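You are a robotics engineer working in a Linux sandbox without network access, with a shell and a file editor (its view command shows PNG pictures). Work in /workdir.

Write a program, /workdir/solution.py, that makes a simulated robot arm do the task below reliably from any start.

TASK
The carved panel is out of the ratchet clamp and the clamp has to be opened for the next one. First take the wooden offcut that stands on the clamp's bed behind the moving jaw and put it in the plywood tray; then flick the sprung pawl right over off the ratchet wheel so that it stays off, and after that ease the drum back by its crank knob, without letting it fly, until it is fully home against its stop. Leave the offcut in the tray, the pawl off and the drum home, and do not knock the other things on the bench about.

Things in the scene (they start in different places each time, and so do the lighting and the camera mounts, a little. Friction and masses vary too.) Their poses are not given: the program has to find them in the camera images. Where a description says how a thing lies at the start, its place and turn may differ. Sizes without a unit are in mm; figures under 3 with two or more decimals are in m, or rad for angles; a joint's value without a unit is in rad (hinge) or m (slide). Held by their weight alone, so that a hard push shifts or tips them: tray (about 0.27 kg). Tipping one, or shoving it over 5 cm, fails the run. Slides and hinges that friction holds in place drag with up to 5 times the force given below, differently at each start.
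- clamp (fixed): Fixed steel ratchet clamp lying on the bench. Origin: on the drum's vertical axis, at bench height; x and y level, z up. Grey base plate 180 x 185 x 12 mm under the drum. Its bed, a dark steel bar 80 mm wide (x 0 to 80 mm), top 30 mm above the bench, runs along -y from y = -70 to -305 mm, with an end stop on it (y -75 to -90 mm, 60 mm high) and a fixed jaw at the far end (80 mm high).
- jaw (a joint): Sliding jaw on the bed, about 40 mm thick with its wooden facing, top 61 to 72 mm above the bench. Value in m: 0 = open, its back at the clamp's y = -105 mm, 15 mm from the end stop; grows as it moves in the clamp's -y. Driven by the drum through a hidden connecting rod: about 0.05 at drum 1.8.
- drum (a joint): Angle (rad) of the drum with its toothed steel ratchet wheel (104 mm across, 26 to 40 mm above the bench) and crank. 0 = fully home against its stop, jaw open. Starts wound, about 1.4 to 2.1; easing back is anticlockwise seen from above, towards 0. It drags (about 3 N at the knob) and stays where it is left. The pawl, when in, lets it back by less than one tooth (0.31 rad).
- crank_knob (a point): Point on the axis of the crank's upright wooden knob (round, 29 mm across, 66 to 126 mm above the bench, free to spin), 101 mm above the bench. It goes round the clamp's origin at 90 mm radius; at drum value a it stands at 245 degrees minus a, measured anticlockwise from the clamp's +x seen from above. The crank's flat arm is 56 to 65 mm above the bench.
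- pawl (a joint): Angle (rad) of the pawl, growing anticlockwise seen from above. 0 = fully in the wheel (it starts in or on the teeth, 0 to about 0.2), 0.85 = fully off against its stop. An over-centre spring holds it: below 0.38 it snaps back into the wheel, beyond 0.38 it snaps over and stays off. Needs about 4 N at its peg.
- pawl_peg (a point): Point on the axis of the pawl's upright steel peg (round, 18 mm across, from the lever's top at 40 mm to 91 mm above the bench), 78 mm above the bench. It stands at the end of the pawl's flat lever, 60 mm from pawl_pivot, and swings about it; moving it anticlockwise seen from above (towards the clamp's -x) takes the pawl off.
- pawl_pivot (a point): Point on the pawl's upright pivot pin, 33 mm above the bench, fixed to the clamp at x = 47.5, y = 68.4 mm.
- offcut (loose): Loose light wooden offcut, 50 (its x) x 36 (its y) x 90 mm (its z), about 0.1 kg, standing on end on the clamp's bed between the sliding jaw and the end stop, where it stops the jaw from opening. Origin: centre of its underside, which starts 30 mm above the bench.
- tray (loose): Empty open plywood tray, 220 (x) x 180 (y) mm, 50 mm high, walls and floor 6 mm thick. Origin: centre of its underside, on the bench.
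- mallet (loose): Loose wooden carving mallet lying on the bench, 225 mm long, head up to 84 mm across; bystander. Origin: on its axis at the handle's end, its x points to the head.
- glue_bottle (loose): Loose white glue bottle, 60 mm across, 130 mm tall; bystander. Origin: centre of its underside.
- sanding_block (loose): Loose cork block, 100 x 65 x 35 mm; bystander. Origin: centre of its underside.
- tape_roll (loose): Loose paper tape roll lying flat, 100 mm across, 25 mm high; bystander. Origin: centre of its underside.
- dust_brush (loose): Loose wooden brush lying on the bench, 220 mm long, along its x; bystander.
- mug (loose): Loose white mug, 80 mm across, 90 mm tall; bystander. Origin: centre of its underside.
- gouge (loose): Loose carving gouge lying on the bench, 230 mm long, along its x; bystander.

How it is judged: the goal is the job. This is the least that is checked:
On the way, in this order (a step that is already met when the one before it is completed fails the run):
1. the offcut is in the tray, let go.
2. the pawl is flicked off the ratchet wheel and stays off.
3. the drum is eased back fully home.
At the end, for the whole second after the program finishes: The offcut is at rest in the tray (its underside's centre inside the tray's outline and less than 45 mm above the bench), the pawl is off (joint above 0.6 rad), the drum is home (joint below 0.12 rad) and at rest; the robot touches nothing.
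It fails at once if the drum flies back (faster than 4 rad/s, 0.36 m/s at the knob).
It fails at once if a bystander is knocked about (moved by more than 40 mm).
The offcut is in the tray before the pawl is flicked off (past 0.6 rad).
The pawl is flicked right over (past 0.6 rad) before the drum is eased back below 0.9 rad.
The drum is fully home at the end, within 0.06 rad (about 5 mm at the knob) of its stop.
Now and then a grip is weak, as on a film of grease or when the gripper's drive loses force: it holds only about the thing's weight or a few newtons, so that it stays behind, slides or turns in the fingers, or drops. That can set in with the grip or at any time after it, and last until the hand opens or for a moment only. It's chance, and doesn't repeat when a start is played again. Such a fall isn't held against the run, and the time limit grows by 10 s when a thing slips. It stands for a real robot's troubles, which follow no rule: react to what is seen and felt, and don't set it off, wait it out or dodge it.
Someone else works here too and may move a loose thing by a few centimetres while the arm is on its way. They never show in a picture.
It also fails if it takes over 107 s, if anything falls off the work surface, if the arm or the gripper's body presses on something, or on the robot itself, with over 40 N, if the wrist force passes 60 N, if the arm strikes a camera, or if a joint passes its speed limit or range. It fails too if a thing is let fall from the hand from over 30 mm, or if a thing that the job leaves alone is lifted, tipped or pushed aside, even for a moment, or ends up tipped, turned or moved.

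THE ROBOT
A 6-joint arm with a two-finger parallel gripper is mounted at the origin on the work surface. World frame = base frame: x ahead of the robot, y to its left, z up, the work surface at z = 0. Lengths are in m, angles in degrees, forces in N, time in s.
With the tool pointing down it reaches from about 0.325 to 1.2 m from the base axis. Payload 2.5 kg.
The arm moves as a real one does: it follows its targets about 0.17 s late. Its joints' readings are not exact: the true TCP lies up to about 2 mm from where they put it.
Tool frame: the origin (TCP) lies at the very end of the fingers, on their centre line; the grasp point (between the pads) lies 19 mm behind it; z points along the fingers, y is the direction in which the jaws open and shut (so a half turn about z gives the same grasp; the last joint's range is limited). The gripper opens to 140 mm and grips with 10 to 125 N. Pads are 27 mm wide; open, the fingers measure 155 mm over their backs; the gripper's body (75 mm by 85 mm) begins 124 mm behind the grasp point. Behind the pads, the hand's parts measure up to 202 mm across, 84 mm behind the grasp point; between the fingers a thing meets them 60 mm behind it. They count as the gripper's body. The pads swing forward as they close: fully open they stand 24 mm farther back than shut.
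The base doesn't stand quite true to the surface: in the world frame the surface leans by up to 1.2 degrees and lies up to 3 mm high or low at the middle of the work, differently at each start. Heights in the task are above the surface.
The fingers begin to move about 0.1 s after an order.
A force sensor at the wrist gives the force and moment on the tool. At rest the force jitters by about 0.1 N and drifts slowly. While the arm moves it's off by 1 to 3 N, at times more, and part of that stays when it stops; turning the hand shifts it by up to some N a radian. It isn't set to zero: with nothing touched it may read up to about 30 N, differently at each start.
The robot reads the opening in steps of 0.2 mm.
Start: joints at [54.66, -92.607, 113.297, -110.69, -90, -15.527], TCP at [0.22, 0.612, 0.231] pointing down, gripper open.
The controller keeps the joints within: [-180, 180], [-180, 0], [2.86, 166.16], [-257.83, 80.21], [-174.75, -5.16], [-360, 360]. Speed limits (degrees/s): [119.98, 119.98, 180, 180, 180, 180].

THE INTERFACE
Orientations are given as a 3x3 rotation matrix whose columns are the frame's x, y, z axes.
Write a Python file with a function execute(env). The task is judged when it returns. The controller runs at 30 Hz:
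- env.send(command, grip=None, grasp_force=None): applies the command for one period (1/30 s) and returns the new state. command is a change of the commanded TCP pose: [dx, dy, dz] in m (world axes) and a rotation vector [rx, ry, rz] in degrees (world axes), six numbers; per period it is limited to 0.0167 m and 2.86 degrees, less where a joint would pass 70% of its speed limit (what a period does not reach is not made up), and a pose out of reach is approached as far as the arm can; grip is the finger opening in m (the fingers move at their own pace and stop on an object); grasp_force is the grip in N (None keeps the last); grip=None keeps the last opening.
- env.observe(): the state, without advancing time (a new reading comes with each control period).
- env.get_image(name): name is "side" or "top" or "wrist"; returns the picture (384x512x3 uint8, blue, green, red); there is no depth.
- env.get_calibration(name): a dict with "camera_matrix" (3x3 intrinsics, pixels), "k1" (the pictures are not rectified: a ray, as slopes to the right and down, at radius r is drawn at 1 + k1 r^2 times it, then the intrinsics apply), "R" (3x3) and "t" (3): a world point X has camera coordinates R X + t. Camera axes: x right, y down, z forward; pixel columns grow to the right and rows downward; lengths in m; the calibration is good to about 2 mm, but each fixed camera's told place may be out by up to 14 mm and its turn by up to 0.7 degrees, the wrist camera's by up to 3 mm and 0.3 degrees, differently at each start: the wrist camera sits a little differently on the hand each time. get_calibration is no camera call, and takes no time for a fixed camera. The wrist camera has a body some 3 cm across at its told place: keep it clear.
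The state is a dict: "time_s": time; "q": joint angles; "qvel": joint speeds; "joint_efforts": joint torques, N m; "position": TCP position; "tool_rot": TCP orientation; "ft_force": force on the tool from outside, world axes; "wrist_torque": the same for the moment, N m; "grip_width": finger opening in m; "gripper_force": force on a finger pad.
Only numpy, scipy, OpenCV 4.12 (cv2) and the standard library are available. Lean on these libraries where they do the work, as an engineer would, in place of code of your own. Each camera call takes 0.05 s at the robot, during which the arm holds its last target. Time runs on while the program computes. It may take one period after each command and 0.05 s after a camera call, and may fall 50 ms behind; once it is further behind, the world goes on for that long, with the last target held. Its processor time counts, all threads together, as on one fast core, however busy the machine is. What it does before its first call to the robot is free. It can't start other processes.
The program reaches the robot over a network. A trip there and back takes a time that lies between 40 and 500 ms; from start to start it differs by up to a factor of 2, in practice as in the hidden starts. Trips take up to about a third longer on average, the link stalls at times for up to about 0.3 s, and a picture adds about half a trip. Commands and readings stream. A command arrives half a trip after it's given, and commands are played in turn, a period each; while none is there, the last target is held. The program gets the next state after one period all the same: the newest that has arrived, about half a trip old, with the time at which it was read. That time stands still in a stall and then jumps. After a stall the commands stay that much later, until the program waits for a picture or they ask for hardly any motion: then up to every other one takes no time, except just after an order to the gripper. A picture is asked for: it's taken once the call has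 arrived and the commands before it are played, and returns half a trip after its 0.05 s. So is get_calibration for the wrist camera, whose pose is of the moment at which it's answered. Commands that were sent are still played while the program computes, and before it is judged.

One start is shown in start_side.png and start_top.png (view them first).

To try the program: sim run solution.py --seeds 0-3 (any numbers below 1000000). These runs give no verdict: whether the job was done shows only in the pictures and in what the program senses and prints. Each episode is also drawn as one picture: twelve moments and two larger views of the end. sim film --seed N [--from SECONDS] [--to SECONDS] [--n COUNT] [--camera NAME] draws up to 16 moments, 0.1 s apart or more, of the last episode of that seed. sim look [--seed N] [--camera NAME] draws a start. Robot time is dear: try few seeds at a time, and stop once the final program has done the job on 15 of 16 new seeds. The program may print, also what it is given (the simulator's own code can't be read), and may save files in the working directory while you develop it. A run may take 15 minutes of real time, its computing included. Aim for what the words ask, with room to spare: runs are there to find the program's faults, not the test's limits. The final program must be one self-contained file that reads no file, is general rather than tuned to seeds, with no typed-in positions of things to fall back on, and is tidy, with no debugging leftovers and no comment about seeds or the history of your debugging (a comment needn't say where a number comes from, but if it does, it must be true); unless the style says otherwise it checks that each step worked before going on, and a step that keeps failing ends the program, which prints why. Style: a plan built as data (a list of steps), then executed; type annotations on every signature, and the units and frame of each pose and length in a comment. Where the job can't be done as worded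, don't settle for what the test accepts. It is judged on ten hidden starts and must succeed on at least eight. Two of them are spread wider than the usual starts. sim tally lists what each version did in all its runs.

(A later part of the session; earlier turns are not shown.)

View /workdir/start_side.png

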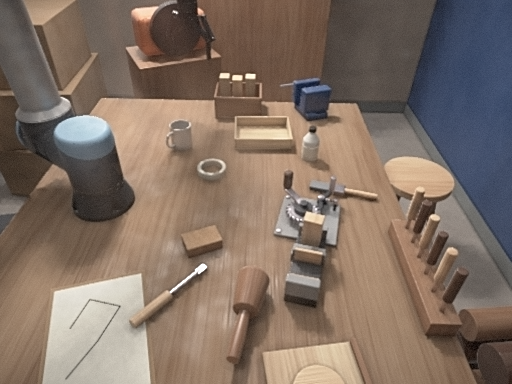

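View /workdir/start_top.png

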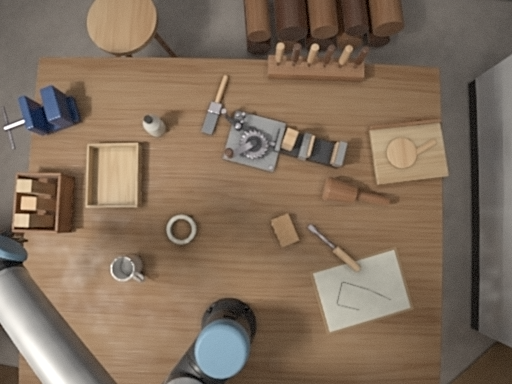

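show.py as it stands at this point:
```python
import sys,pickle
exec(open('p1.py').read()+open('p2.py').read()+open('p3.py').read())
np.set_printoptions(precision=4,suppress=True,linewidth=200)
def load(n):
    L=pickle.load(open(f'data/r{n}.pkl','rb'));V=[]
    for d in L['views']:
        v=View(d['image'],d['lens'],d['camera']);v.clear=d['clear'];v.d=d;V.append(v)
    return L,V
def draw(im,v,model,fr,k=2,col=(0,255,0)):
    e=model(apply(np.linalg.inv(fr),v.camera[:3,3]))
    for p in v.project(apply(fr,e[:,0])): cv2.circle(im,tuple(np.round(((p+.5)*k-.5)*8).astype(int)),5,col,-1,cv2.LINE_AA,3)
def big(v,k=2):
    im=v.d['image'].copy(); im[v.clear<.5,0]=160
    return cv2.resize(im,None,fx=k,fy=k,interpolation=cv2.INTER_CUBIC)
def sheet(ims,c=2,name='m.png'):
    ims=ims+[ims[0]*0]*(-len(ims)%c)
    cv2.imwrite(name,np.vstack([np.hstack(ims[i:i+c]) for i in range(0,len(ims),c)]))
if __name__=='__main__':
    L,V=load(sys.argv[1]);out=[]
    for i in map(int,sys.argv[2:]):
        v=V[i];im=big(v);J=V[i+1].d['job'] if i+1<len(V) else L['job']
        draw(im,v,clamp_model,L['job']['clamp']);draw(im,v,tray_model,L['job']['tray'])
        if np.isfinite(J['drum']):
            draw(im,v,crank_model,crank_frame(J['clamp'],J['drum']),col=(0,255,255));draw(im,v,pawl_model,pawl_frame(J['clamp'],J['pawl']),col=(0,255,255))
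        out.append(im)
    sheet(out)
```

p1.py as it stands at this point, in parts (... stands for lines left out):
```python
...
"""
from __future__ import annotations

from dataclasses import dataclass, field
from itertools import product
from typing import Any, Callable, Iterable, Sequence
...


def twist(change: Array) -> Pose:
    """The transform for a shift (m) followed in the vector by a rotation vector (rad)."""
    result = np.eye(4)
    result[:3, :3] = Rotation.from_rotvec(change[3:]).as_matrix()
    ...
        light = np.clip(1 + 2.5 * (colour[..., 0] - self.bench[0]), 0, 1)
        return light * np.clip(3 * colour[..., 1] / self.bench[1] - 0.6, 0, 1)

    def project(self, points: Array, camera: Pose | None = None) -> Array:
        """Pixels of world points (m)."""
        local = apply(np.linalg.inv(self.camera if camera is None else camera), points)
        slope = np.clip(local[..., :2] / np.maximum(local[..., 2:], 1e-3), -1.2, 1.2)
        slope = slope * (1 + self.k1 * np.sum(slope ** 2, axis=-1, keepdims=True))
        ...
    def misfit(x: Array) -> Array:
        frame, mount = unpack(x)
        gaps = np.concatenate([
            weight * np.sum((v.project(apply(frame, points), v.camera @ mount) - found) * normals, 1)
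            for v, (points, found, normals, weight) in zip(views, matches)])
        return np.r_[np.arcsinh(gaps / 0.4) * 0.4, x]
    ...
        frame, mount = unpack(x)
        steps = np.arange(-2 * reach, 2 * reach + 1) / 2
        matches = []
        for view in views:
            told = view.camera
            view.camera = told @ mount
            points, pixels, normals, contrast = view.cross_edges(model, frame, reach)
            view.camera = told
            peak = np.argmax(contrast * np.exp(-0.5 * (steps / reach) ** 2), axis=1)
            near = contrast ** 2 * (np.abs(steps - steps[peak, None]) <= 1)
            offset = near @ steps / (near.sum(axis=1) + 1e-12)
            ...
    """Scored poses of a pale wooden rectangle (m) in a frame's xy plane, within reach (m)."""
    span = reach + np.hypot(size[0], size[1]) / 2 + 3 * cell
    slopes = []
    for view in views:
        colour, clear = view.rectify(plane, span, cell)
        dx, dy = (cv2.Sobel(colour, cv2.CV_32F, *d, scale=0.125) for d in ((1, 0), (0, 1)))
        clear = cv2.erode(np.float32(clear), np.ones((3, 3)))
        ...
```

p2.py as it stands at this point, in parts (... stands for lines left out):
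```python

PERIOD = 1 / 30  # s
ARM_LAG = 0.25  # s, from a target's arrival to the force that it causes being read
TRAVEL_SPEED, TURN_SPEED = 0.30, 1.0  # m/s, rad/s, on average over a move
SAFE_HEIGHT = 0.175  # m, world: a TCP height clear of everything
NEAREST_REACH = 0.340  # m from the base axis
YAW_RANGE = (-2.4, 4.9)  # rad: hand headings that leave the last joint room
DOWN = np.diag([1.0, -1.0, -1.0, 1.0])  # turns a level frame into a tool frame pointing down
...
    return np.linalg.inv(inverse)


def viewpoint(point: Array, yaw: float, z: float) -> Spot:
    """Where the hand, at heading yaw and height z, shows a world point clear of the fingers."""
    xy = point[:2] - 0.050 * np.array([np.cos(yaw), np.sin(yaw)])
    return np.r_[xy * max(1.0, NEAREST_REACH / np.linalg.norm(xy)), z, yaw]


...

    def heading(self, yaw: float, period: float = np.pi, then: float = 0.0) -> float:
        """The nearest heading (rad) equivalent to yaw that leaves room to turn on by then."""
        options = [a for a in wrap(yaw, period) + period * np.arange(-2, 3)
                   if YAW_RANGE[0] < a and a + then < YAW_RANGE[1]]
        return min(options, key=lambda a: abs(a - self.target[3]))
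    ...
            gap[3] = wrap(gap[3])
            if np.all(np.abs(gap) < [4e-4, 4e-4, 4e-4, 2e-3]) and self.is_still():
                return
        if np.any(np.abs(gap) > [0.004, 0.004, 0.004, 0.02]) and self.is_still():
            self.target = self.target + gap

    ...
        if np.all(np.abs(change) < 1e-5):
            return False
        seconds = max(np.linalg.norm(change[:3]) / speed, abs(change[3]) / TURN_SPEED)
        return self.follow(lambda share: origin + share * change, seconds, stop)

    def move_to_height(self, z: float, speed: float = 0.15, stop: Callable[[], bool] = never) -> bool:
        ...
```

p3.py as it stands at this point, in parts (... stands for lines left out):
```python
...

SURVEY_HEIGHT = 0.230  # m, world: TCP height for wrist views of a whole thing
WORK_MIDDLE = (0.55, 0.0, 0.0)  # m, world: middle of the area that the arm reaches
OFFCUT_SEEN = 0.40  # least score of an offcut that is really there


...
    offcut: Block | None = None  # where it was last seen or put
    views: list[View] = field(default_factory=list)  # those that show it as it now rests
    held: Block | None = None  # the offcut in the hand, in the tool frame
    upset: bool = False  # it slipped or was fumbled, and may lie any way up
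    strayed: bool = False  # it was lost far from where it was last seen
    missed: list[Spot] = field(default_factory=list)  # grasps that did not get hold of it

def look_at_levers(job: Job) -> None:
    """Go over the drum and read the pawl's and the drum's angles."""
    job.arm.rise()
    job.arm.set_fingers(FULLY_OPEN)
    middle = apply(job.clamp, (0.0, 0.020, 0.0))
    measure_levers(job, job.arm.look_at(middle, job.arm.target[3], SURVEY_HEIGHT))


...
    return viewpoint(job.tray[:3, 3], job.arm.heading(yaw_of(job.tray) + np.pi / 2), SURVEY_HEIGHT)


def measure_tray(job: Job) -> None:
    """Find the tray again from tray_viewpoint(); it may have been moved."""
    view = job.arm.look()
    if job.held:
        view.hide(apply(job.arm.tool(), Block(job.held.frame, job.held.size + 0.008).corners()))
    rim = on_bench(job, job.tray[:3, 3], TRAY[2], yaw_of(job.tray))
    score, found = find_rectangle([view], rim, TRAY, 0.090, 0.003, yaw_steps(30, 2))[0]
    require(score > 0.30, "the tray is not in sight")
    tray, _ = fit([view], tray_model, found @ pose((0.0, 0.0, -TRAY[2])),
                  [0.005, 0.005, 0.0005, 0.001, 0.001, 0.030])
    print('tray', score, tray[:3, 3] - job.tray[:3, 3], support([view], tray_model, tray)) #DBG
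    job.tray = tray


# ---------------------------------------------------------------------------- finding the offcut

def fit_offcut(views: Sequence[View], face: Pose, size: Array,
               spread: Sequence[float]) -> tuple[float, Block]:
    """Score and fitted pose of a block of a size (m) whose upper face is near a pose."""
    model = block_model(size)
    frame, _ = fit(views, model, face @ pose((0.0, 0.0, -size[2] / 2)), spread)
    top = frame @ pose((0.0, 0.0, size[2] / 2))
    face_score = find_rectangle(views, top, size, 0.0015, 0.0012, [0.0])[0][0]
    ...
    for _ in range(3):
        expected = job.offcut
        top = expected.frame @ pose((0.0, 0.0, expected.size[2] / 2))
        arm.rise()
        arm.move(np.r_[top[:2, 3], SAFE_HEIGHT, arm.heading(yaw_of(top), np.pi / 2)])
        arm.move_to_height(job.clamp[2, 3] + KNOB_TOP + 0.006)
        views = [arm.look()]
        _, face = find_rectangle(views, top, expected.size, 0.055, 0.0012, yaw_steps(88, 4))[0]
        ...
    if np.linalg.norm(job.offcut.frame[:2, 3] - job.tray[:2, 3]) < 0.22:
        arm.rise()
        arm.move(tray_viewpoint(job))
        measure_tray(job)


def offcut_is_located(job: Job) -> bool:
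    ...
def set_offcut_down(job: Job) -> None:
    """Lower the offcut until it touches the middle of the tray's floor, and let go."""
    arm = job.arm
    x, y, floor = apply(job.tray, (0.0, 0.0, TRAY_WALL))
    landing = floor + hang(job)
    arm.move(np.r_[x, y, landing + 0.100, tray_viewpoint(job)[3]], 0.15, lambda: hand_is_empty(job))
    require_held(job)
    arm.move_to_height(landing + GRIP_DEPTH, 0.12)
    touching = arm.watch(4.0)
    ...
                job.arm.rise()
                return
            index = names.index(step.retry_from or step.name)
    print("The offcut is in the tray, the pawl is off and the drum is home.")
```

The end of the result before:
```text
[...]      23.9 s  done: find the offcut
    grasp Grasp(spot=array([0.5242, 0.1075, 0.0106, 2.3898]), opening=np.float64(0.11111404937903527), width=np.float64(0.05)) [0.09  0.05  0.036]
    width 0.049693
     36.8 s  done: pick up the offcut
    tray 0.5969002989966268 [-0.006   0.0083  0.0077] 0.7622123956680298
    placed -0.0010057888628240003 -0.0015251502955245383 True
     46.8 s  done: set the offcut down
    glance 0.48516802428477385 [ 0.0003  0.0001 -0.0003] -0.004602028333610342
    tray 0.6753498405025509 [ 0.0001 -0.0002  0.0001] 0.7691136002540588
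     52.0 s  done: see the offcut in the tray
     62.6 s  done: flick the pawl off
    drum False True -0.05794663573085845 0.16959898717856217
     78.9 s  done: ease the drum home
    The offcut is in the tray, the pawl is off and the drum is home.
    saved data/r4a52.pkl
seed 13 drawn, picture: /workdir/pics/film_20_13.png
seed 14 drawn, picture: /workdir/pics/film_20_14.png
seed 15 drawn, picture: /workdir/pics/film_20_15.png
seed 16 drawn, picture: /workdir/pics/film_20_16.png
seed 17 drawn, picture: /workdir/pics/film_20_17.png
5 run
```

```bash
cd /workdir; python3 -c "
from show import *
L,V=load('e5ab');print(len(V))
L2,V2=load('bd60')
sheet([big(v,1) for v in V[7:20]]+[big(v,1) for v in V2[7:10]],4)"; sim film --seed 13 --from 34 --to 42 --n 8 --camera wrist
```

View /workdir/m.png

```text
23
picture: /workdir/pics/part_0_13.png
```

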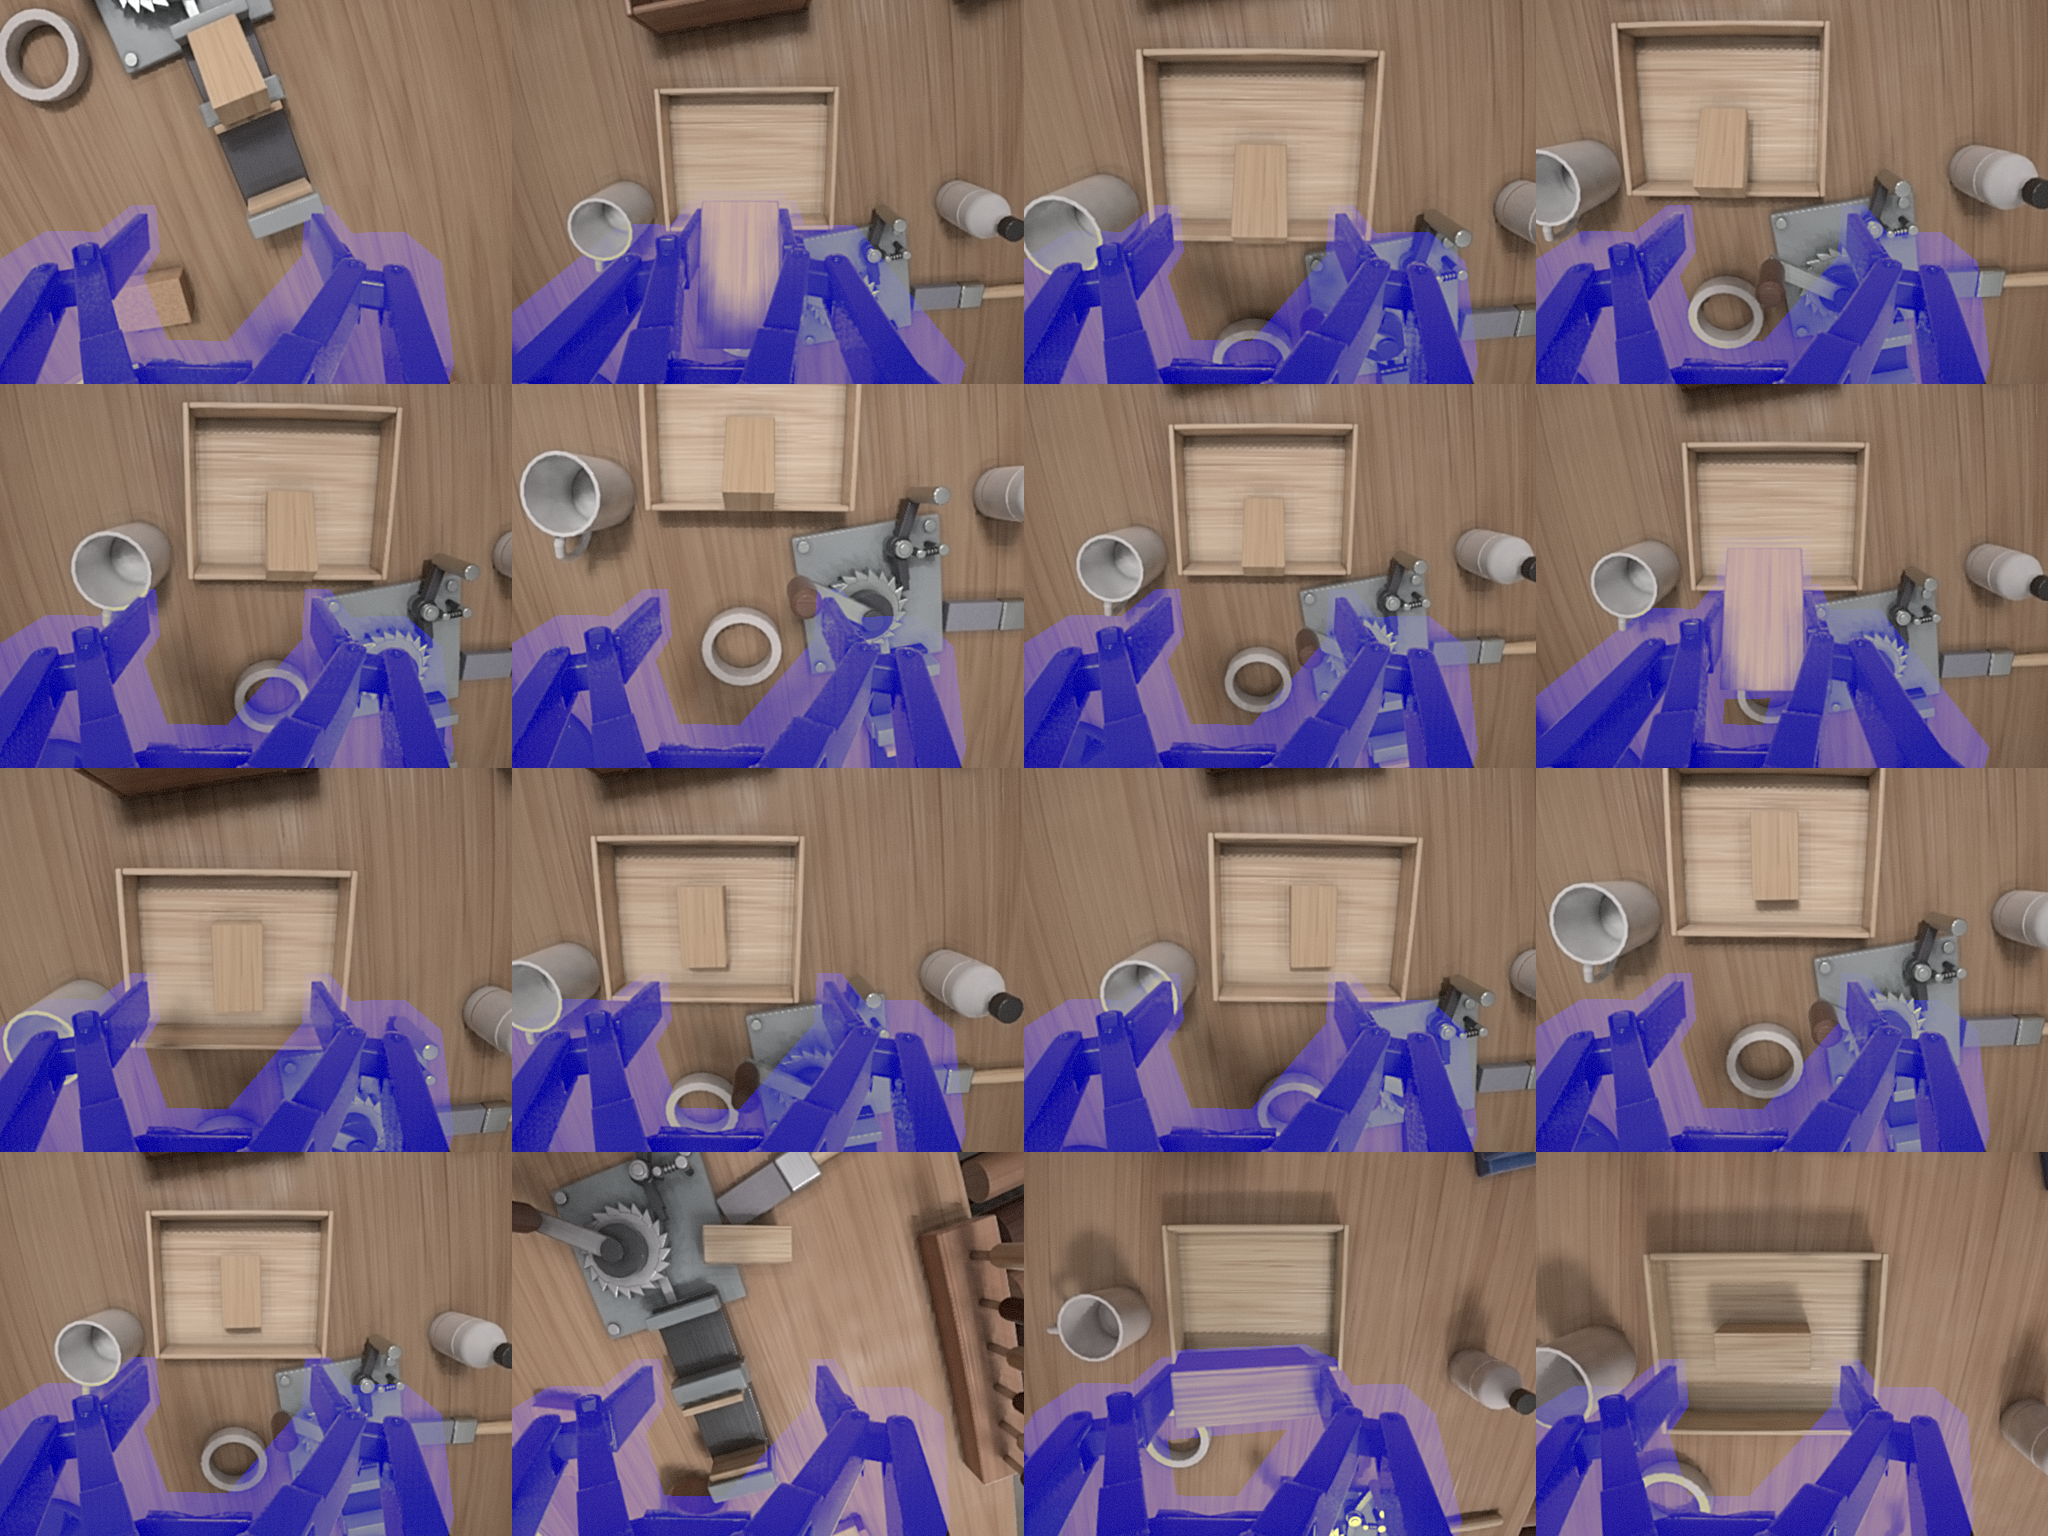

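```bash
cd /workdir; python3 - <<'E'
def rep(s,a,b):
    assert s.count(a)==1,a
    return s.replace(a,b)
def between(s,a,b,new):
    i=s.index(a);j=s.index(b,i);return s[:i]+new+s[j:]
s=open('p1.py').read()
s=rep(s,"from dataclasses","from copy import copy\nfrom dataclasses")
s=rep(s,'''    def project(self, points: Array, camera: Pose | None = None) -> Array:
        """Pixels of world points (m)."""
        local = apply(np.linalg.inv(self.camera if camera is None else camera), points)''','''    def corrected(self, correction: Pose) -> View:
        """The same picture, with the camera's pose changed by a transform in its own frame."""
        view = copy(self)
        view.camera = self.camera @ correction
        return view

    def project(self, points: Array) -> Array:
        """Pixels of world points (m)."""
        local = apply(np.linalg.inv(self.camera), points)''')
s=rep(s,"v.project(apply(frame, points), v.camera @ mount)","v.corrected(mount).project(apply(frame, points))")
s=rep(s,'''            told = view.camera
            view.camera = told @ mount
            points, pixels, normals, contrast = view.cross_edges(model, frame, reach)
            view.camera = told
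''','''            points, pixels, normals, contrast = view.corrected(mount).cross_edges(model, frame, reach)
''')
s=rep(s,'"""The transform for a shift (m) followed in the vector by a rotation vector (rad)."""','"""The transform for six numbers: a shift (m), then a rotation vector (rad)."""')
open('p1.py','w').write(s)
s=open('p2.py').read()
s=rep(s,"NEAREST_REACH = 0.340","NEAREST_REACH = 0.332")
s=rep(s,'''def viewpoint(''','''def in_reach(spot: Spot) -> Spot:
    """The spot, moved outwards if it is too near the robot's base."""
    return np.r_[spot[:2] * max(1.0, NEAREST_REACH / np.linalg.norm(spot[:2])), spot[2:]]


def viewpoint(''')
s=rep(s,'''    xy = point[:2] - 0.050 * np.array([np.cos(yaw), np.sin(yaw)])
    return np.r_[xy * max(1.0, NEAREST_REACH / np.linalg.norm(xy)), z, yaw]''','''    return in_reach(np.r_[point[:2] - 0.055 * np.array([np.cos(yaw), np.sin(yaw)]), z, yaw])''')
s=rep(s,"lambda share: origin + share * change","lambda share: in_reach(origin + share * change)")
s=rep(s,"np.arange(-2, 3)","np.arange(-4, 5)")
s=rep(s,"[0.004, 0.004, 0.004, 0.02]","[0.003, 0.003, 0.003, 0.02]")
s=rep(s,"TRAVEL_SPEED, TURN_SPEED = 0.30, 1.0  # m/s, rad/s, on average over a move","TRAVEL_SPEED, TURN_SPEED = 0.30, 1.0  # m/s, rad/s")
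open('p2.py','w').write(s)
s=open('p3.py').read()
s=rep(s,"OFFCUT_SEEN = 0.40","OFFCUT_SEEN = 0.35")
s=rep(s,'''    for view in views:
        view.camera = view.camera @ correction
''','''    views = [view.corrected(correction) for view in views]
''')
s=between(s,"def measure_tray","# ------",'''def measure_tray(job: Job) -> None:
    """Find the tray again, since it may have been moved; if it was, look once more from over it."""
    arm = job.arm
    arm.rise()
    for _ in range(3):
        arm.move(tray_viewpoint(job))
        view = arm.look()
        if job.held:
            view.hide(apply(arm.tool(), Block(job.held.frame, job.held.size + 0.008).corners()))
        rim = on_bench(job, job.tray[:3, 3], TRAY[2], yaw_of(job.tray))
        score, found = find_rectangle([view], rim, TRAY, 0.090, 0.003, yaw_steps(30, 2))[0]
        require(score > 0.25, "the tray is not in sight")
        job.tray, _ = fit([view], tray_model, found @ pose((0.0, 0.0, -TRAY[2])),
                          [0.005, 0.005, 0.0005, 0.001, 0.001, 0.030])
        print('tray', score, job.tray[:2, 3] - rim[:2, 3]) #DBG
        if np.linalg.norm(job.tray[:2, 3] - rim[:2, 3]) < 0.015:
            return
    raise StepFailed("the views of the tray disagree")


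''')
s=rep(s,'''        arm.rise()
        arm.move(tray_viewpoint(job))
        measure_tray(job)
''','''        measure_tray(job)
''')
s=rep(s,"# it slipped or was fumbled, and may lie any way up","# it was handled but not set down, and may lie any way up")
s=rep(s,'''    x, y, floor = apply(job.tray, (0.0, 0.0, TRAY_WALL))
    landing = floor + hang(job)
    arm.move(np.r_[x, y, landing + 0.100, tray_viewpoint(job)[3]], 0.15, lambda: hand_is_empty(job))
''','''    yaw = tray_viewpoint(job)[3]
    off_centre = apply(pose(yaw=yaw) @ DOWN, job.held.frame[:3, 3]) * [1, 1, 0]  # m, world axes
    x, y, floor = apply(job.tray, (0.0, 0.0, TRAY_WALL)) - off_centre
    landing = floor + hang(job)  # m, world: TCP height at which the offcut should touch
    arm.move(np.r_[x, y, landing + 0.100, yaw], 0.15, lambda: hand_is_empty(job))
''')
s=rep(s,'''    print("The offcut is in the tray, the pawl is off and the drum is home.")''','''    x, y, _ = apply(np.linalg.inv(job.tray), job.offcut.frame[:3, 3]) * 1000
    print(f"Finished: offcut seen at ({x:.0f}, {y:.0f}) mm from the tray's middle, "
          f"pawl at {job.pawl:.2f} rad, drum at {job.drum:.2f} rad.")''')
open('p3.py','w').write(s)
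E
cat p1.py p2.py p3.py | grep -v '#DBG' > solution.py; awk 'length>105{print FILENAME": "FNR": "length}' solution.py; sed -n '/the arm$/,$p' solution.py
```

```text
solution.py: 652: 106
solution.py: 864: 106
# ---------------------------------------------------------------------------- the arm

PERIOD = 1 / 30  # s
ARM_LAG = 0.25  # s, from a target's arrival to the force that it causes being read
TRAVEL_SPEED, TURN_SPEED = 0.30, 1.0  # m/s, rad/s
SAFE_HEIGHT = 0.175  # m, world: a TCP height clear of everything
NEAREST_REACH = 0.332  # m from the base axis
YAW_RANGE = (-2.4, 4.9)  # rad: hand headings that leave the last joint room
DOWN = np.diag([1.0, -1.0, -1.0, 1.0])  # turns a level frame into a tool frame pointing down
Spot = np.ndarray  # a hand pose pointing down: TCP x, y, z (m) and heading of tool x (rad), world


def camera_pose(calibration: dict) -> Pose:
    """Pose of a camera from its calibration."""
    inverse = np.eye(4)
    inverse[:3, :3], inverse[:3, 3] = calibration["R"], calibration["t"]
    return np.linalg.inv(inverse)


def in_reach(spot: Spot) -> Spot:
    """The spot, moved outwards if it is too near the robot's base."""
    return np.r_[spot[:2] * max(1.0, NEAREST_REACH / np.linalg.norm(spot[:2])), spot[2:]]


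def viewpoint(point: Array, yaw: float, z: float) -> Spot:
    """Where the hand, at heading yaw and height z, shows a world point clear of the fingers."""
    return in_reach(np.r_[point[:2] - 0.055 * np.array([np.cos(yaw), np.sin(yaw)]), z, yaw])


def never() -> bool:
    """The stop condition of a move that is always run to its end."""
    return False


class Arm:
    """Moves the downward-pointing hand and takes pictures."""

    def __init__(self, env: Any) -> None:
        self.env = env
        self.state = env.observe()
        self.target: Spot = np.r_[self.state["position"], yaw_of(self.tool())]
        self.start: Spot = self.target.copy()
        self.lens = env.get_calibration("wrist")
        self.mount = np.linalg.inv(self.tool()) @ camera_pose(self.lens)  # camera, tool frame
        self.trip = 0.0  # s, over the network and back; timed at each picture

    def tool(self) -> Pose:
        """The tool's pose as last read."""
        result = pose(self.state["position"])
        result[:3, :3] = self.state["tool_rot"]
        return result

    def force(self) -> Array:
        """The wrist force (N, world axes) as last read, with the sensor's unknown offset."""
        return np.asarray(self.state["ft_force"])

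    def heading(self, yaw: float, period: float = np.pi, then: float = 0.0) -> float:
        """The nearest heading (rad) equivalent to yaw that leaves room to turn on by then."""
        options = [a for a in wrap(yaw, period) + period * np.arange(-4, 5)
                   if YAW_RANGE[0] < a and a + then < YAW_RANGE[1]]
        return min(options, key=lambda a: abs(a - self.target[3]))

    def step(self, spot: Spot) -> None:
        """Command one period's motion."""
        change = spot - self.target
        self.state = self.env.send([*change[:3], 0.0, 0.0, np.degrees(change[3])])
        self.target = spot.copy()

    def rest(self, seconds: float) -> Array:
        """Hold still; returns the mean wrist force (N, world axes) over the time."""
        forces = []
        for _ in range(max(1, round(seconds / PERIOD))):
            self.step(self.target)
            forces.append(self.force())
        return np.mean(forces, axis=0)

    def settle(self) -> None:
        """Wait until the readings show the arm at rest, and go on from where it then is."""
        for _ in range(round((1.0 + 2 * self.trip) / PERIOD)):
            self.step(self.target)
            gap = np.r_[self.state["position"], yaw_of(self.tool())] - self.target
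            gap[3] = wrap(gap[3])
            if np.all(np.abs(gap) < [4e-4, 4e-4, 4e-4, 2e-3]) and self.is_still():
                return
        if np.any(np.abs(gap) > [0.003, 0.003, 0.003, 0.02]) and self.is_still():
            self.target = self.target + gap

    def is_still(self) -> bool:
        """Whether the last reading shows no joint moving."""
        return bool(np.max(np.abs(self.state["qvel"])) < 0.6)

    def follow(self, path: Callable[[float], Spot], seconds: float,
               stop: Callable[[], bool] = never, ramp: float = 0.35) -> bool:
        """Run along path(0..1), speeding up and down for ramp (s); True if stop() ended it."""
        count = max(4, round((seconds + ramp) / PERIOD))
        middle = (np.arange(count) + 0.5) * PERIOD
        rate = np.sin(np.pi / 2 * np.minimum(1, np.minimum(middle, middle[::-1]) / ramp)) ** 2
        for share in np.cumsum(rate) / rate.sum():
            self.step(path(share))
            if stop():
                return True
        return False

    def move(self, goal: Spot, speed: float = TRAVEL_SPEED, stop: Callable[[], bool] = never) -> bool:
        """Go straight to goal at up to speed (m/s); True if stop() ended the move."""
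        origin, change = self.target, goal - self.target
        if np.all(np.abs(change) < 1e-5):
            return False
        seconds = max(np.linalg.norm(change[:3]) / speed, abs(change[3]) / TURN_SPEED)
        return self.follow(lambda share: in_reach(origin + share * change), seconds, stop)

    def move_to_height(self, z: float, speed: float = 0.15, stop: Callable[[], bool] = never) -> bool:
        """Go straight up or down to world height z (m)."""
        return self.move(np.r_[self.target[:2], z, self.target[3]], speed, stop)

    def watch(self, limit: float, axes: slice = slice(3)) -> Callable[[], bool]:
        """Come to rest; returns a test of whether the wrist force has since changed by limit (N).

        Only the force along the given world axes counts.
        """
        self.settle()
        zero = self.rest(0.15)
        return lambda: bool(np.linalg.norm((self.force() - zero)[axes]) > limit)

    def feeling_speed(self, overrun: float) -> float:
        """The speed (m/s) at which the hand stops within overrun (m) of a first touch."""
        return overrun / (self.trip + ARM_LAG)

    def set_fingers(self, opening: float, grip: float | None = None) -> None:
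        """Order an opening (m) and a grip force (N) without waiting for the fingers."""
        self.state = self.env.send([0.0] * 6, grip=opening, grasp_force=grip)

    def await_fingers(self) -> float:
        """Wait until the fingers have stopped; returns their opening (m)."""
        self.rest(0.25 + 1.4 * self.trip)
        readings = {}
        for _ in range(round(3.0 / PERIOD)):
            self.step(self.target)
            readings[self.state["time_s"]] = self.state["grip_width"]
            last = list(readings.values())[-5:]
            if len(last) == 5 and np.ptp(last) < 5e-4:
                break
        return self.state["grip_width"]

    def picture(self, name: str) -> Array:
        """Take a picture at rest, and time the network by it."""
        self.settle()
        before = self.env.observe()["time_s"]
        image = self.env.get_image(name)
        self.state = self.env.observe()
        trip = max(0.04, (self.state["time_s"] - before - 0.05) / 1.5)
        self.trip = 0.7 * self.trip + 0.3 * trip if self.trip else trip
        return image

    def look_from_top(self) -> View:
        """A view from the fixed top camera."""
        lens = self.env.get_calibration("top")
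        return View(self.picture("top"), lens, camera_pose(lens))

    def look(self) -> View:
        """A view from the wrist camera, with the hand masked out."""
        image = self.picture("wrist")
        view = View(image, self.lens, self.tool() @ self.mount)
        for hull in hand_hulls(self.state["grip_width"]):
            view.hide(apply(self.tool(), hull))
        return view

    def rise(self) -> None:
        """Go straight up until the fingers are clear of everything on the bench."""
        if self.target[2] < SAFE_HEIGHT - 0.020:
            self.move_to_height(SAFE_HEIGHT)

    def look_at(self, point: Array, yaw: float, z: float) -> View:
        """Travel to viewpoint() and take a view from there."""
        self.rise()
        self.move(viewpoint(point, yaw, z))
        return self.look()


# ---------------------------------------------------------------------------- the scene

SURVEY_HEIGHT = 0.230  # m, world: TCP height for wrist views of a whole thing
WORK_MIDDLE = (0.55, 0.0, 0.0)  # m, world: middle of the area that the arm reaches
OFFCUT_SEEN = 0.35  # least score of an offcut that is really there


@dataclass
class Block:
    """The offcut: a world frame at its centre with z most nearly up, and its size (m) in that."""
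    frame: Pose
    size: Array

    def corners(self) -> Array:
        """Its corners (m, world)."""
        return apply(self.frame, corners(np.array([-self.size, self.size]) / 2))


@dataclass
class Job:
    """The arm, and what is known of the scene."""
    arm: Arm
    overview: View | None = None  # the top picture before anything was moved
    clamp: Pose = field(default_factory=pose)
    tray: Pose = field(default_factory=pose)
    drum: float = np.nan  # rad
    pawl: float = np.nan  # rad
    offcut: Block | None = None  # where it was last seen or put
    views: list[View] = field(default_factory=list)  # those that show it as it now rests
    held: Block | None = None  # the offcut in the hand, in the tool frame
    upset: bool = False  # it was handled but not set down, and may lie any way up
    strayed: bool = False  # it was lost far from where it was last seen
    missed: list[Spot] = field(default_factory=list)  # grasps that did not get hold of it


def require(condition: Any, reason: str) -> None:
    """Fail the current step unless the condition holds."""
    if not condition:
        raise StepFailed(reason)


def on_bench(job: Job, point: Array, height: float = 0.0, yaw: float = 0.0) -> Pose:
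    """A frame parallel to the bench, height (m) above it at a world point, with a world yaw."""
    x, y, _ = apply(np.linalg.inv(job.clamp), point)
    return job.clamp @ pose((x, y, height), yaw - yaw_of(job.clamp))


def survey(job: Job) -> None:
    """Find the clamp and the tray roughly, in the top picture."""
    job.arm.move(job.arm.start)
    job.overview = job.arm.look_from_top()
    score, job.clamp = find_clamp(job.overview, pose(WORK_MIDDLE), 0.50, 0.008, yaw_steps(180, 5))
    require(score > 0.45, "no clamp in the top picture")
    rim = pose((0.0, 0.0, TRAY[2]))
    score, found = find_rectangle([job.overview], pose(WORK_MIDDLE) @ rim, TRAY, 0.62, 0.005,
                                  yaw_steps(90, 3))[0]
    require(score > 0.30, "no tray in the top picture")
    job.tray = found @ np.linalg.inv(rim)


def measure_clamp(job: Job) -> None:
    """Fit the clamp, and the wrist camera's seat, to two views a quarter turn apart."""
    arm, yaw = job.arm, yaw_of(job.clamp)
    views = [arm.look_at(apply(job.clamp, (0.020, -0.085, 0.0)), arm.heading(yaw), SURVEY_HEIGHT)]
    score, rough = find_clamp(views[0], job.clamp, 0.060, 0.002, yaw_steps(8, 1))
    require(score > 0.45, "the clamp is not where the top picture put it")
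    views.append(arm.look_at(apply(rough, (0.020, -0.010, 0.0)),
                             arm.heading(yaw + np.pi / 2, 2 * np.pi), SURVEY_HEIGHT))
    spread = [0.005, 0.005, 0.006, 0.010, 0.010, 0.020]
    clamp, _ = fit(views[:1], clamp_model, rough, spread)
    clamp, correction = fit(views, clamp_model, clamp, spread,
                            mount_spread=[0.002, 0.002, 0.001, 0.003, 0.003, 0.003])
    views = [view.corrected(correction) for view in views]
    require(support(views, clamp_model, clamp) > 0.45, "the clamp's outline does not fit")
    arm.mount = arm.mount @ correction
    top_camera_error = pose(np.r_[clamp[:2, 3] - job.clamp[:2, 3], 0.0])
    job.overview.camera = top_camera_error @ job.overview.camera
    job.clamp, job.tray = clamp, top_camera_error @ job.tray
    job.offcut = Block(clamp @ pose(OFFCUT_BAY + [0.0, 0.0, OFFCUT[2] / 2]), OFFCUT)
    measure_levers(job, views[1])


def measure_levers(job: Job, view: View) -> None:
    """Read the pawl's and the drum's angles from a wrist view."""
    pawl_score, job.pawl = find_angle([view], pawl_model, lambda a: pawl_frame(job.clamp, a), -0.1, 1.0)
    drum_score, job.drum = find_angle([view], crank_model, lambda a: crank_frame(job.clamp, a), -0.1, 2.6)
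    require(min(pawl_score, drum_score) > 0.4, "the pawl or the crank is not in sight")


def look_at_levers(job: Job) -> None:
    """Go over the drum and read the pawl's and the drum's angles."""
    job.arm.rise()
    job.arm.set_fingers(FULLY_OPEN)
    middle = apply(job.clamp, (0.0, 0.020, 0.0))
    measure_levers(job, job.arm.look_at(middle, job.arm.target[3], SURVEY_HEIGHT))


def tray_viewpoint(job: Job) -> Spot:
    """The hand pose that shows the whole tray, with the fingers along its length."""
    return viewpoint(job.tray[:3, 3], job.arm.heading(yaw_of(job.tray) + np.pi / 2), SURVEY_HEIGHT)


def measure_tray(job: Job) -> None:
    """Find the tray again, since it may have been moved; if it was, look once more from over it."""
    arm = job.arm
    arm.rise()
    for _ in range(3):
        arm.move(tray_viewpoint(job))
        view = arm.look()
        if job.held:
            view.hide(apply(arm.tool(), Block(job.held.frame, job.held.size + 0.008).corners()))
        rim = on_bench(job, job.tray[:3, 3], TRAY[2], yaw_of(job.tray))
        score, found = find_rectangle([view], rim, TRAY, 0.090, 0.003, yaw_steps(30, 2))[0]
        require(score > 0.25, "the tray is not in sight")
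        job.tray, _ = fit([view], tray_model, found @ pose((0.0, 0.0, -TRAY[2])),
                          [0.005, 0.005, 0.0005, 0.001, 0.001, 0.030])
        if np.linalg.norm(job.tray[:2, 3] - rim[:2, 3]) < 0.015:
            return
    raise StepFailed("the views of the tray disagree")


# ---------------------------------------------------------------------------- finding the offcut

def fit_offcut(views: Sequence[View], face: Pose, size: Array,
               spread: Sequence[float]) -> tuple[float, Block]:
    """Score and fitted pose of a block of a size (m) whose upper face is near a pose."""
    model = block_model(size)
    frame, _ = fit(views, model, face @ pose((0.0, 0.0, -size[2] / 2)), spread)
    top = frame @ pose((0.0, 0.0, size[2] / 2))
    face_score = find_rectangle(views, top, size, 0.0015, 0.0012, [0.0])[0][0]
    return float(np.sqrt(face_score * support(views, model, frame))), Block(frame, size)


def glance_at_offcut(job: Job) -> bool:
    """Look for the offcut resting as expected, from just above it; follow it if it was moved."""
    arm = job.arm
    for _ in range(3):
        expected = job.offcut
        top = expected.frame @ pose((0.0, 0.0, expected.size[2] / 2))
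        arm.rise()
        arm.move(np.r_[top[:2, 3], SAFE_HEIGHT, arm.heading(yaw_of(top), np.pi / 2)])
        arm.move_to_height(job.clamp[2, 3] + KNOB_TOP + 0.006)
        views = [arm.look()]
        _, face = find_rectangle(views, top, expected.size, 0.055, 0.0012, yaw_steps(88, 4))[0]
        score, seen = fit_offcut(views, face, expected.size, [0.003, 0.003, 0.001, 0.005, 0.005, 0.050])
< truncated lines 327-403 >
...]
    arm.rise()
    arm.set_fingers(0.110)
    if job.strayed:
        found = search_bench(job) or search_near(job, last_seen)
    else:
        found = ((not job.upset and glance_at_offcut(job))
                 or search_near(job, last_seen) or search_bench(job))
    require(found, "the offcut is nowhere to be seen")
    job.strayed = False
    if np.linalg.norm(job.offcut.frame[:2, 3] - job.tray[:2, 3]) < 0.22:
        measure_tray(job)


def offcut_is_located(job: Job) -> bool:
    """Whether the offcut has been seen since the hand last went for it."""
    return bool(job.views)


def offcut_is_in_tray(job: Job) -> bool:
    """Whether the offcut was last seen resting flat on the tray's floor."""
    if not offcut_is_located(job):
        return False
    points = apply(np.linalg.inv(job.tray), job.offcut.corners())
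    return bool(np.all(np.abs(points[:, :2]) < TRAY[:2] / 2 + 0.003)
                and points[:, 2].max() < TRAY_WALL + job.offcut.size[2] + 0.012)


# ---------------------------------------------------------------------------- moving the offcut

GRIP_FORCE = 12.0  # N: ample for the offcut, and lets it slide before a set-down presses hard
STIFF_FINGERS = 60.0  # N: holds the opening while the fingers push
GRIP_DEPTH = 0.044  # m, from the offcut's top to the fingertips
CARRY_CLEARANCE = 0.150  # m, of the offcut's underside above the bench


@dataclass
class Grasp:
    """Where the hand shuts, how wide (m) it comes down, and how wide (m) the offcut is there."""
    spot: Spot
    opening: float
    width: float


def ground_height(job: Job, points: Array) -> float:
    """World z (m) of the highest of bench, clamp and tray under any of some world points."""
    crank, pawl = crank_frame(job.clamp, job.drum), pawl_frame(job.clamp, job.pawl)
    solids = [(job.clamp, box) for box in
              (PLATE, BED, END_STOP, FIXED_JAW, JAW_TRAVEL, WHEEL, PAWL_WORKS)]
    for lever, length, radius, bar_top, top in ((crank, CRANK_RADIUS, KNOB_RADIUS, CRANK_TOP, KNOB_TOP),
                                                (pawl, PAWL_LENGTH, PEG_RADIUS, LEVER_TOP, PEG_TOP)):
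        solids += [(lever, np.array([[start - radius, -radius, 0], [length + radius, radius, z]]))
                   for start, z in ((0.0, bar_top + 0.003), (length, top))]
    x, y = TRAY[:2] / 2
    solids.append((job.tray, np.array([[-x, -y, 0], [x, y, TRAY_WALL]])))
    wall = np.array([[-x, y - TRAY_WALL, 0], [x, y, TRAY[2]]])
    end = np.array([[x - TRAY_WALL, -y, 0], [x, y, TRAY[2]]])
    solids += [(job.tray @ pose(yaw=a), box) for a in (0.0, np.pi) for box in (wall, end)]
    height = on_bench(job, points.mean(axis=0))[2, 3]
    for frame, box in solids:
        local = apply(np.linalg.inv(frame), points)[:, :2]
        if np.any(np.all((local > box[0, :2]) & (local < box[1, :2]), axis=1)):
            height = max(height, apply(frame, box[1])[2])
    return float(height)


def footprint(hand: Pose, half_width: float, inner: float, outer: float) -> Array:
    """World points (m) under both fingers, from inner to outer (m) off a level hand's middle."""
    across = np.arange(inner, outer + 0.002, 0.004)
    x, y = np.meshgrid(np.linspace(-half_width, half_width, 9), np.r_[across, -across])
    return apply(hand, np.c_[x.ravel(), y.ravel(), np.zeros(x.size)])


def clutter(job: Job, points: Array) -> float:
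    """The share of some world points (m) beside the clamp that do not look like bare wood."""
    local = apply(np.linalg.inv(job.clamp), points)
    on_clamp = np.any([np.all((local[:, :2] > b[0, :2] - 0.01) & (local[:, :2] < b[1, :2] + 0.01), axis=1)
                       for b in (PLATE, BED)], axis=0)
    local[:, 2] = 0.020
    view = job.views[-1]
    colour, clear = view.sample(view.project(apply(job.clamp, local))[None])
    return float(np.mean((colour[0, :, 1] < 0.5 * view.bench[1]) & clear[0] & ~on_clamp))


def plan_grasp(job: Job) -> Grasp:
    """The top-down grasp of the offcut that is deepest, squarest and least hemmed in."""
    block = job.offcut
    axes, centre = block.frame[:3, :3], block.frame[:3, 3]
    options = []
    for k, shift, margin in product((0, 1), (0.0, -0.012, 0.012, -0.024, 0.024), (0.030, 0.016, 0.008)):
        yaw = job.arm.heading(np.arctan2(axes[1, k], axes[0, k]) + np.pi / 2)
        hand = pose(centre, yaw) @ pose((shift, 0.0, 0.0))
        column = hand[:3, 3] + np.outer(np.arange(-0.060, 0.060, 0.001), [0, 0, 1])
        inside = column[np.all(np.abs((column - centre) @ axes) <= block.size / 2, axis=1), 2]
        if len(inside) < 15:
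            continue
        half = np.abs((block.corners() - centre) @ hand[:3, 1]).max()
        opening = min(2 * (half + margin), FULLY_OPEN)
        # Pads, knuckles and links: their footprints, and how high (m) above the tips they begin.
        tips = footprint(hand, PAD_WIDTH / 2 + 0.003, block.size[k] / 2, opening / 2 + 0.010)
        parts = ((tips, -0.007), (footprint(hand, 0.021, opening / 2, opening / 2 + 0.035), 0.055),
                 (footprint(hand, 0.022, 0.0, 0.090), 0.095))
        lowest = max(ground_height(job, points) - above for points, above in parts)
        z = max(lowest, inside.max() - GRIP_DEPTH, inside.min(), block.corners()[:, 2].max() - 0.065)
        spot = np.r_[hand[:2, 3], z, yaw]
        depth = inside.max() - z - swing_back(block.size[k])
        is_low = z < on_bench(job, centre, 0.060)[2, 3]
        tried = any(np.linalg.norm(spot[:3] - s[:3]) < 0.008 and abs(wrap(yaw - s[3], np.pi)) < 0.3
                    for s in job.missed)
        merit = (min(depth, 0.030) + 0.2 * min(z - lowest, 0.020) + 0.15 * (opening - 2 * half)
                 - 0.3 * abs(shift) - 0.04 * abs(axes[2, k]) - 0.06 * is_low * clutter(job, tips)
                 - 0.1 * max(block.size[k] - 0.050, 0.0) - 0.02 * tried)
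        if depth > 0.008:
            options.append((merit, Grasp(spot, opening, block.size[k])))
    require(options, "the fingers have no room beside the offcut")
    return max(options, key=lambda option: option[0])[1]


def hand_is_empty(job: Job) -> bool:
    """Whether the gripping fingers have shut on nothing."""
    return job.arm.state["grip_width"] < 0.015


def require_held(job: Job) -> None:
    """Fail the current step if the offcut has left the hand."""
    if hand_is_empty(job):
        job.held = None
        job.strayed = bool(np.linalg.norm(job.arm.target[:2] - job.offcut.frame[:2, 3]) > 0.04)
        raise StepFailed("the offcut slipped out of the hand")


def pick_offcut(job: Job) -> None:
    """Come down round the offcut, grip it and lift it clear."""
    arm, grasp = job.arm, plan_grasp(job)
    job.views, job.upset = [], True
    arm.set_fingers(grasp.opening, GRIP_FORCE)
    arm.move(np.r_[grasp.spot[:2], arm.target[2], grasp.spot[3]], 0.20)
    low_things = on_bench(job, grasp.spot[:3], 0.036)[2, 3]  # m, world: tops of flat bystanders
    arm.move_to_height(max(grasp.spot[2], low_things), 0.10)
    if grasp.spot[2] < low_things and arm.move(grasp.spot, arm.feeling_speed(0.002), arm.watch(6.0)):
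        arm.move_to_height(arm.state["position"][2] + 0.004)
    arm.set_fingers(0.0)
    width = arm.await_fingers()
    if abs(width - grasp.width) > 0.012:
        job.missed.append(grasp.spot)
        arm.set_fingers(grasp.opening)
        arm.await_fingers()
        raise StepFailed(f"the fingers shut to {width * 1000:.0f} mm, which is not on the offcut")
    job.held = Block(np.linalg.inv(arm.tool()) @ job.offcut.frame, job.offcut.size)
    arm.move_to_height(job.clamp[2, 3] + CARRY_CLEARANCE + hang(job), 0.12, lambda: hand_is_empty(job))
    require_held(job)


def hang(job: Job) -> float:
    """How far (m) the held offcut reaches below the TCP."""
    return float(job.held.corners()[:, 2].max())


def carry_offcut(job: Job) -> None:
    """Carry the offcut to where the wrist camera shows the tray."""
    job.arm.move(tray_viewpoint(job), 0.25, lambda: hand_is_empty(job))
    require_held(job)


def set_offcut_down(job: Job) -> None:
    """Lower the offcut until it touches the middle of the tray's floor, and let go."""
    arm = job.arm
    yaw = tray_viewpoint(job)[3]
    off_centre = apply(pose(yaw=yaw) @ DOWN, job.held.frame[:3, 3]) * [1, 1, 0]  # m, world axes
    x, y, floor = apply(job.tray, (0.0, 0.0, TRAY_WALL)) - off_centre
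    landing = floor + hang(job)  # m, world: TCP height at which the offcut should touch
    arm.move(np.r_[x, y, landing + 0.100, yaw], 0.15, lambda: hand_is_empty(job))
    require_held(job)
    arm.move_to_height(landing + GRIP_DEPTH, 0.12)
    touching = arm.watch(4.0)
    # Down to where the fingertips near the floor or the offcut's top nears the palm, the way is
    # guarded both above and below the landing, as the offcut may have slid or turned in the fingers.
    lowest = max(floor + 0.004, landing - 0.072 - job.held.corners()[:, 2].min())
    for z, speed in ((landing + 0.004, 0.030),
                     (max(landing - 0.006, lowest), arm.feeling_speed(0.0015)), (lowest, 0.012)):
        while arm.target[2] > z + 1e-4 and not touching():
            if arm.move_to_height(z, speed, touching):
                arm.settle()
    frame = arm.tool() @ job.held.frame
    job.offcut = Block(on_bench(job, frame[:3, 3], TRAY_WALL + job.held.size[2] / 2, yaw_of(frame)),
                       job.held.size)
    arm.set_fingers(min(arm.state["grip_width"] + 0.035, FULLY_OPEN))
    arm.await_fingers()
    job.held, job.upset = None, False


# ---------------------------------------------------------------------------- pawl and drum

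def flick_pawl(job: Job) -> None:
    """Push the peg round with the back of the shut fingers until the spring takes it over."""
    arm = job.arm
    arm.rise()
    arm.set_fingers(0.0, STIFF_FINGERS)
    first, last = job.pawl - 0.17, 0.62  # rad, pawl angles: short of the peg, well over centre
    yaw = arm.heading(yaw_of(pawl_frame(job.clamp, first)), then=last - first)

    def path(share: float) -> Spot:
        behind_peg = (PAWL_LENGTH, -PEG_RADIUS - PAD_THICKNESS, 0.070)  # m, the lever's frame
        turn = share * (last - first)
        return np.r_[apply(pawl_frame(job.clamp, first + turn), behind_peg), yaw + turn]

    arm.move(np.r_[path(0)[:2], SAFE_HEIGHT, yaw])
    arm.move(path(0), 0.10)
    arm.follow(path, 1.8, arm.watch(20.0))
    look_at_levers(job)


def ease_drum(job: Job) -> None:
    """Take the knob loosely between the pads and lead it round until the stop is felt.

    The pads stand ahead of and behind the knob, so it cannot run away, while it stays free
    along the crank and the stiff arm cannot strain against the drum's bearing.
    """
    arm, wound = job.arm, job.drum
    arm.set_fingers(0.056, STIFF_FINGERS)
    yaw = arm.heading(yaw_of(crank_frame(job.clamp, wound)), then=wound + 0.2)

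    def at(drum: float) -> Spot:
        on_knob = (CRANK_RADIUS, 0.0, 0.084)  # m, the crank's frame
        return np.r_[apply(crank_frame(job.clamp, drum), on_knob), yaw + wound - drum]

    def lead(end: float, speed: float, stop: Callable[[], bool]) -> bool:
        start = yaw + wound - arm.target[3]
        return arm.follow(lambda share: at(start + share * (end - start)),
                          abs(end - start) * CRANK_RADIUS / speed, stop)

    arm.move(np.r_[at(wound)[:2], SAFE_HEIGHT, yaw])
    arm.move(at(wound), 0.10)
    arm.set_fingers(2 * KNOB_RADIUS + 0.005)
    arm.await_fingers()
    level = slice(2)  # the pad's friction up and down the knob says nothing about the stop
    jammed = wound > 0.03 and lead(0.03, 0.040, arm.watch(26.0, level))
    felt = not jammed and lead(-0.16, arm.feeling_speed(0.001), arm.watch(5.0, level))
    lead(yaw + wound - arm.target[3] + 0.03, 0.020, never)
    arm.set_fingers(0.056)
    arm.await_fingers()
    look_at_levers(job)
    require(not jammed, "the drum jammed before it was home")
    require(felt, "the drum's stop was not felt")


# ---------------------------------------------------------------------------- the plan

def pawl_is_off(job: Job) -> bool:
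    """Whether the pawl was last seen lying over against its stop."""
    return job.pawl > 0.72


def drum_is_home(job: Job) -> bool:
    """Whether the drum was last seen home, with the pawl still off."""
    return job.drum < 0.045 and pawl_is_off(job)


@dataclass(frozen=True)
class Step:
    """One step of the plan. Its action raises StepFailed when what it senses is wrong."""
    name: str
    action: Callable[[Job], None]
    check: Callable[[Job], bool] | None = None  # must hold after the action
    skip_if: Callable[[Job], bool] | None = None
    retry_from: str | None = None  # the step to go back to on a failure; itself if None
    tries: int = 3


PLAN = [
    Step("survey the bench", survey),
    Step("measure the clamp", measure_clamp, retry_from="survey the bench"),
    Step("find the offcut", find_offcut, skip_if=offcut_is_located, tries=2),
    Step("pick up the offcut", pick_offcut, skip_if=offcut_is_in_tray,
         retry_from="find the offcut", tries=4),
    Step("carry the offcut", carry_offcut, skip_if=offcut_is_in_tray, retry_from="find the offcut"),
    Step("measure the tray", measure_tray, skip_if=offcut_is_in_tray),
    Step("set the offcut down", set_offcut_down, skip_if=offcut_is_in_tray,
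         retry_from="find the offcut"),
    Step("see the offcut in the tray", find_offcut, check=offcut_is_in_tray,
         skip_if=offcut_is_in_tray, retry_from="find the offcut"),
    Step("read the pawl and the drum", look_at_levers),
    Step("flick the pawl off", flick_pawl, check=pawl_is_off, skip_if=pawl_is_off),
    Step("ease the drum home", ease_drum, check=drum_is_home),
]


def execute(env: Any) -> None:
    """Run the plan; stop and say why if a step keeps failing."""
    job = Job(Arm(env))
    names = [step.name for step in PLAN]
    failures = dict.fromkeys(names, 0)
    index = 0
    while index < len(PLAN):
        step = PLAN[index]
        try:
            if not (step.skip_if and step.skip_if(job)):
                step.action(job)
                if step.check:
                    require(step.check(job), f"the check {step.check.__name__} does not hold")
                print(f"{job.arm.state['time_s']:5.1f} s  done: {step.name}")
            index += 1
        except StepFailed as failure:
            print(f"{job.arm.state['time_s']:5.1f} s  failed: {step.name}: {failure}")
            failures[step.name] += 1
            if failures[step.name] >= step.tries:
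                print(f"Giving up: could not {step.name} in {step.tries} tries.")
                job.arm.rise()
                return
            index = names.index(step.retry_from or step.name)
    x, y, _ = apply(np.linalg.inv(job.tray), job.offcut.frame[:3, 3]) * 1000
    print(f"Finished: offcut seen at ({x:.0f}, {y:.0f}) mm from the tray's middle, "
          f"pawl at {job.pawl:.2f} rad, drum at {job.drum:.2f} rad.")
```

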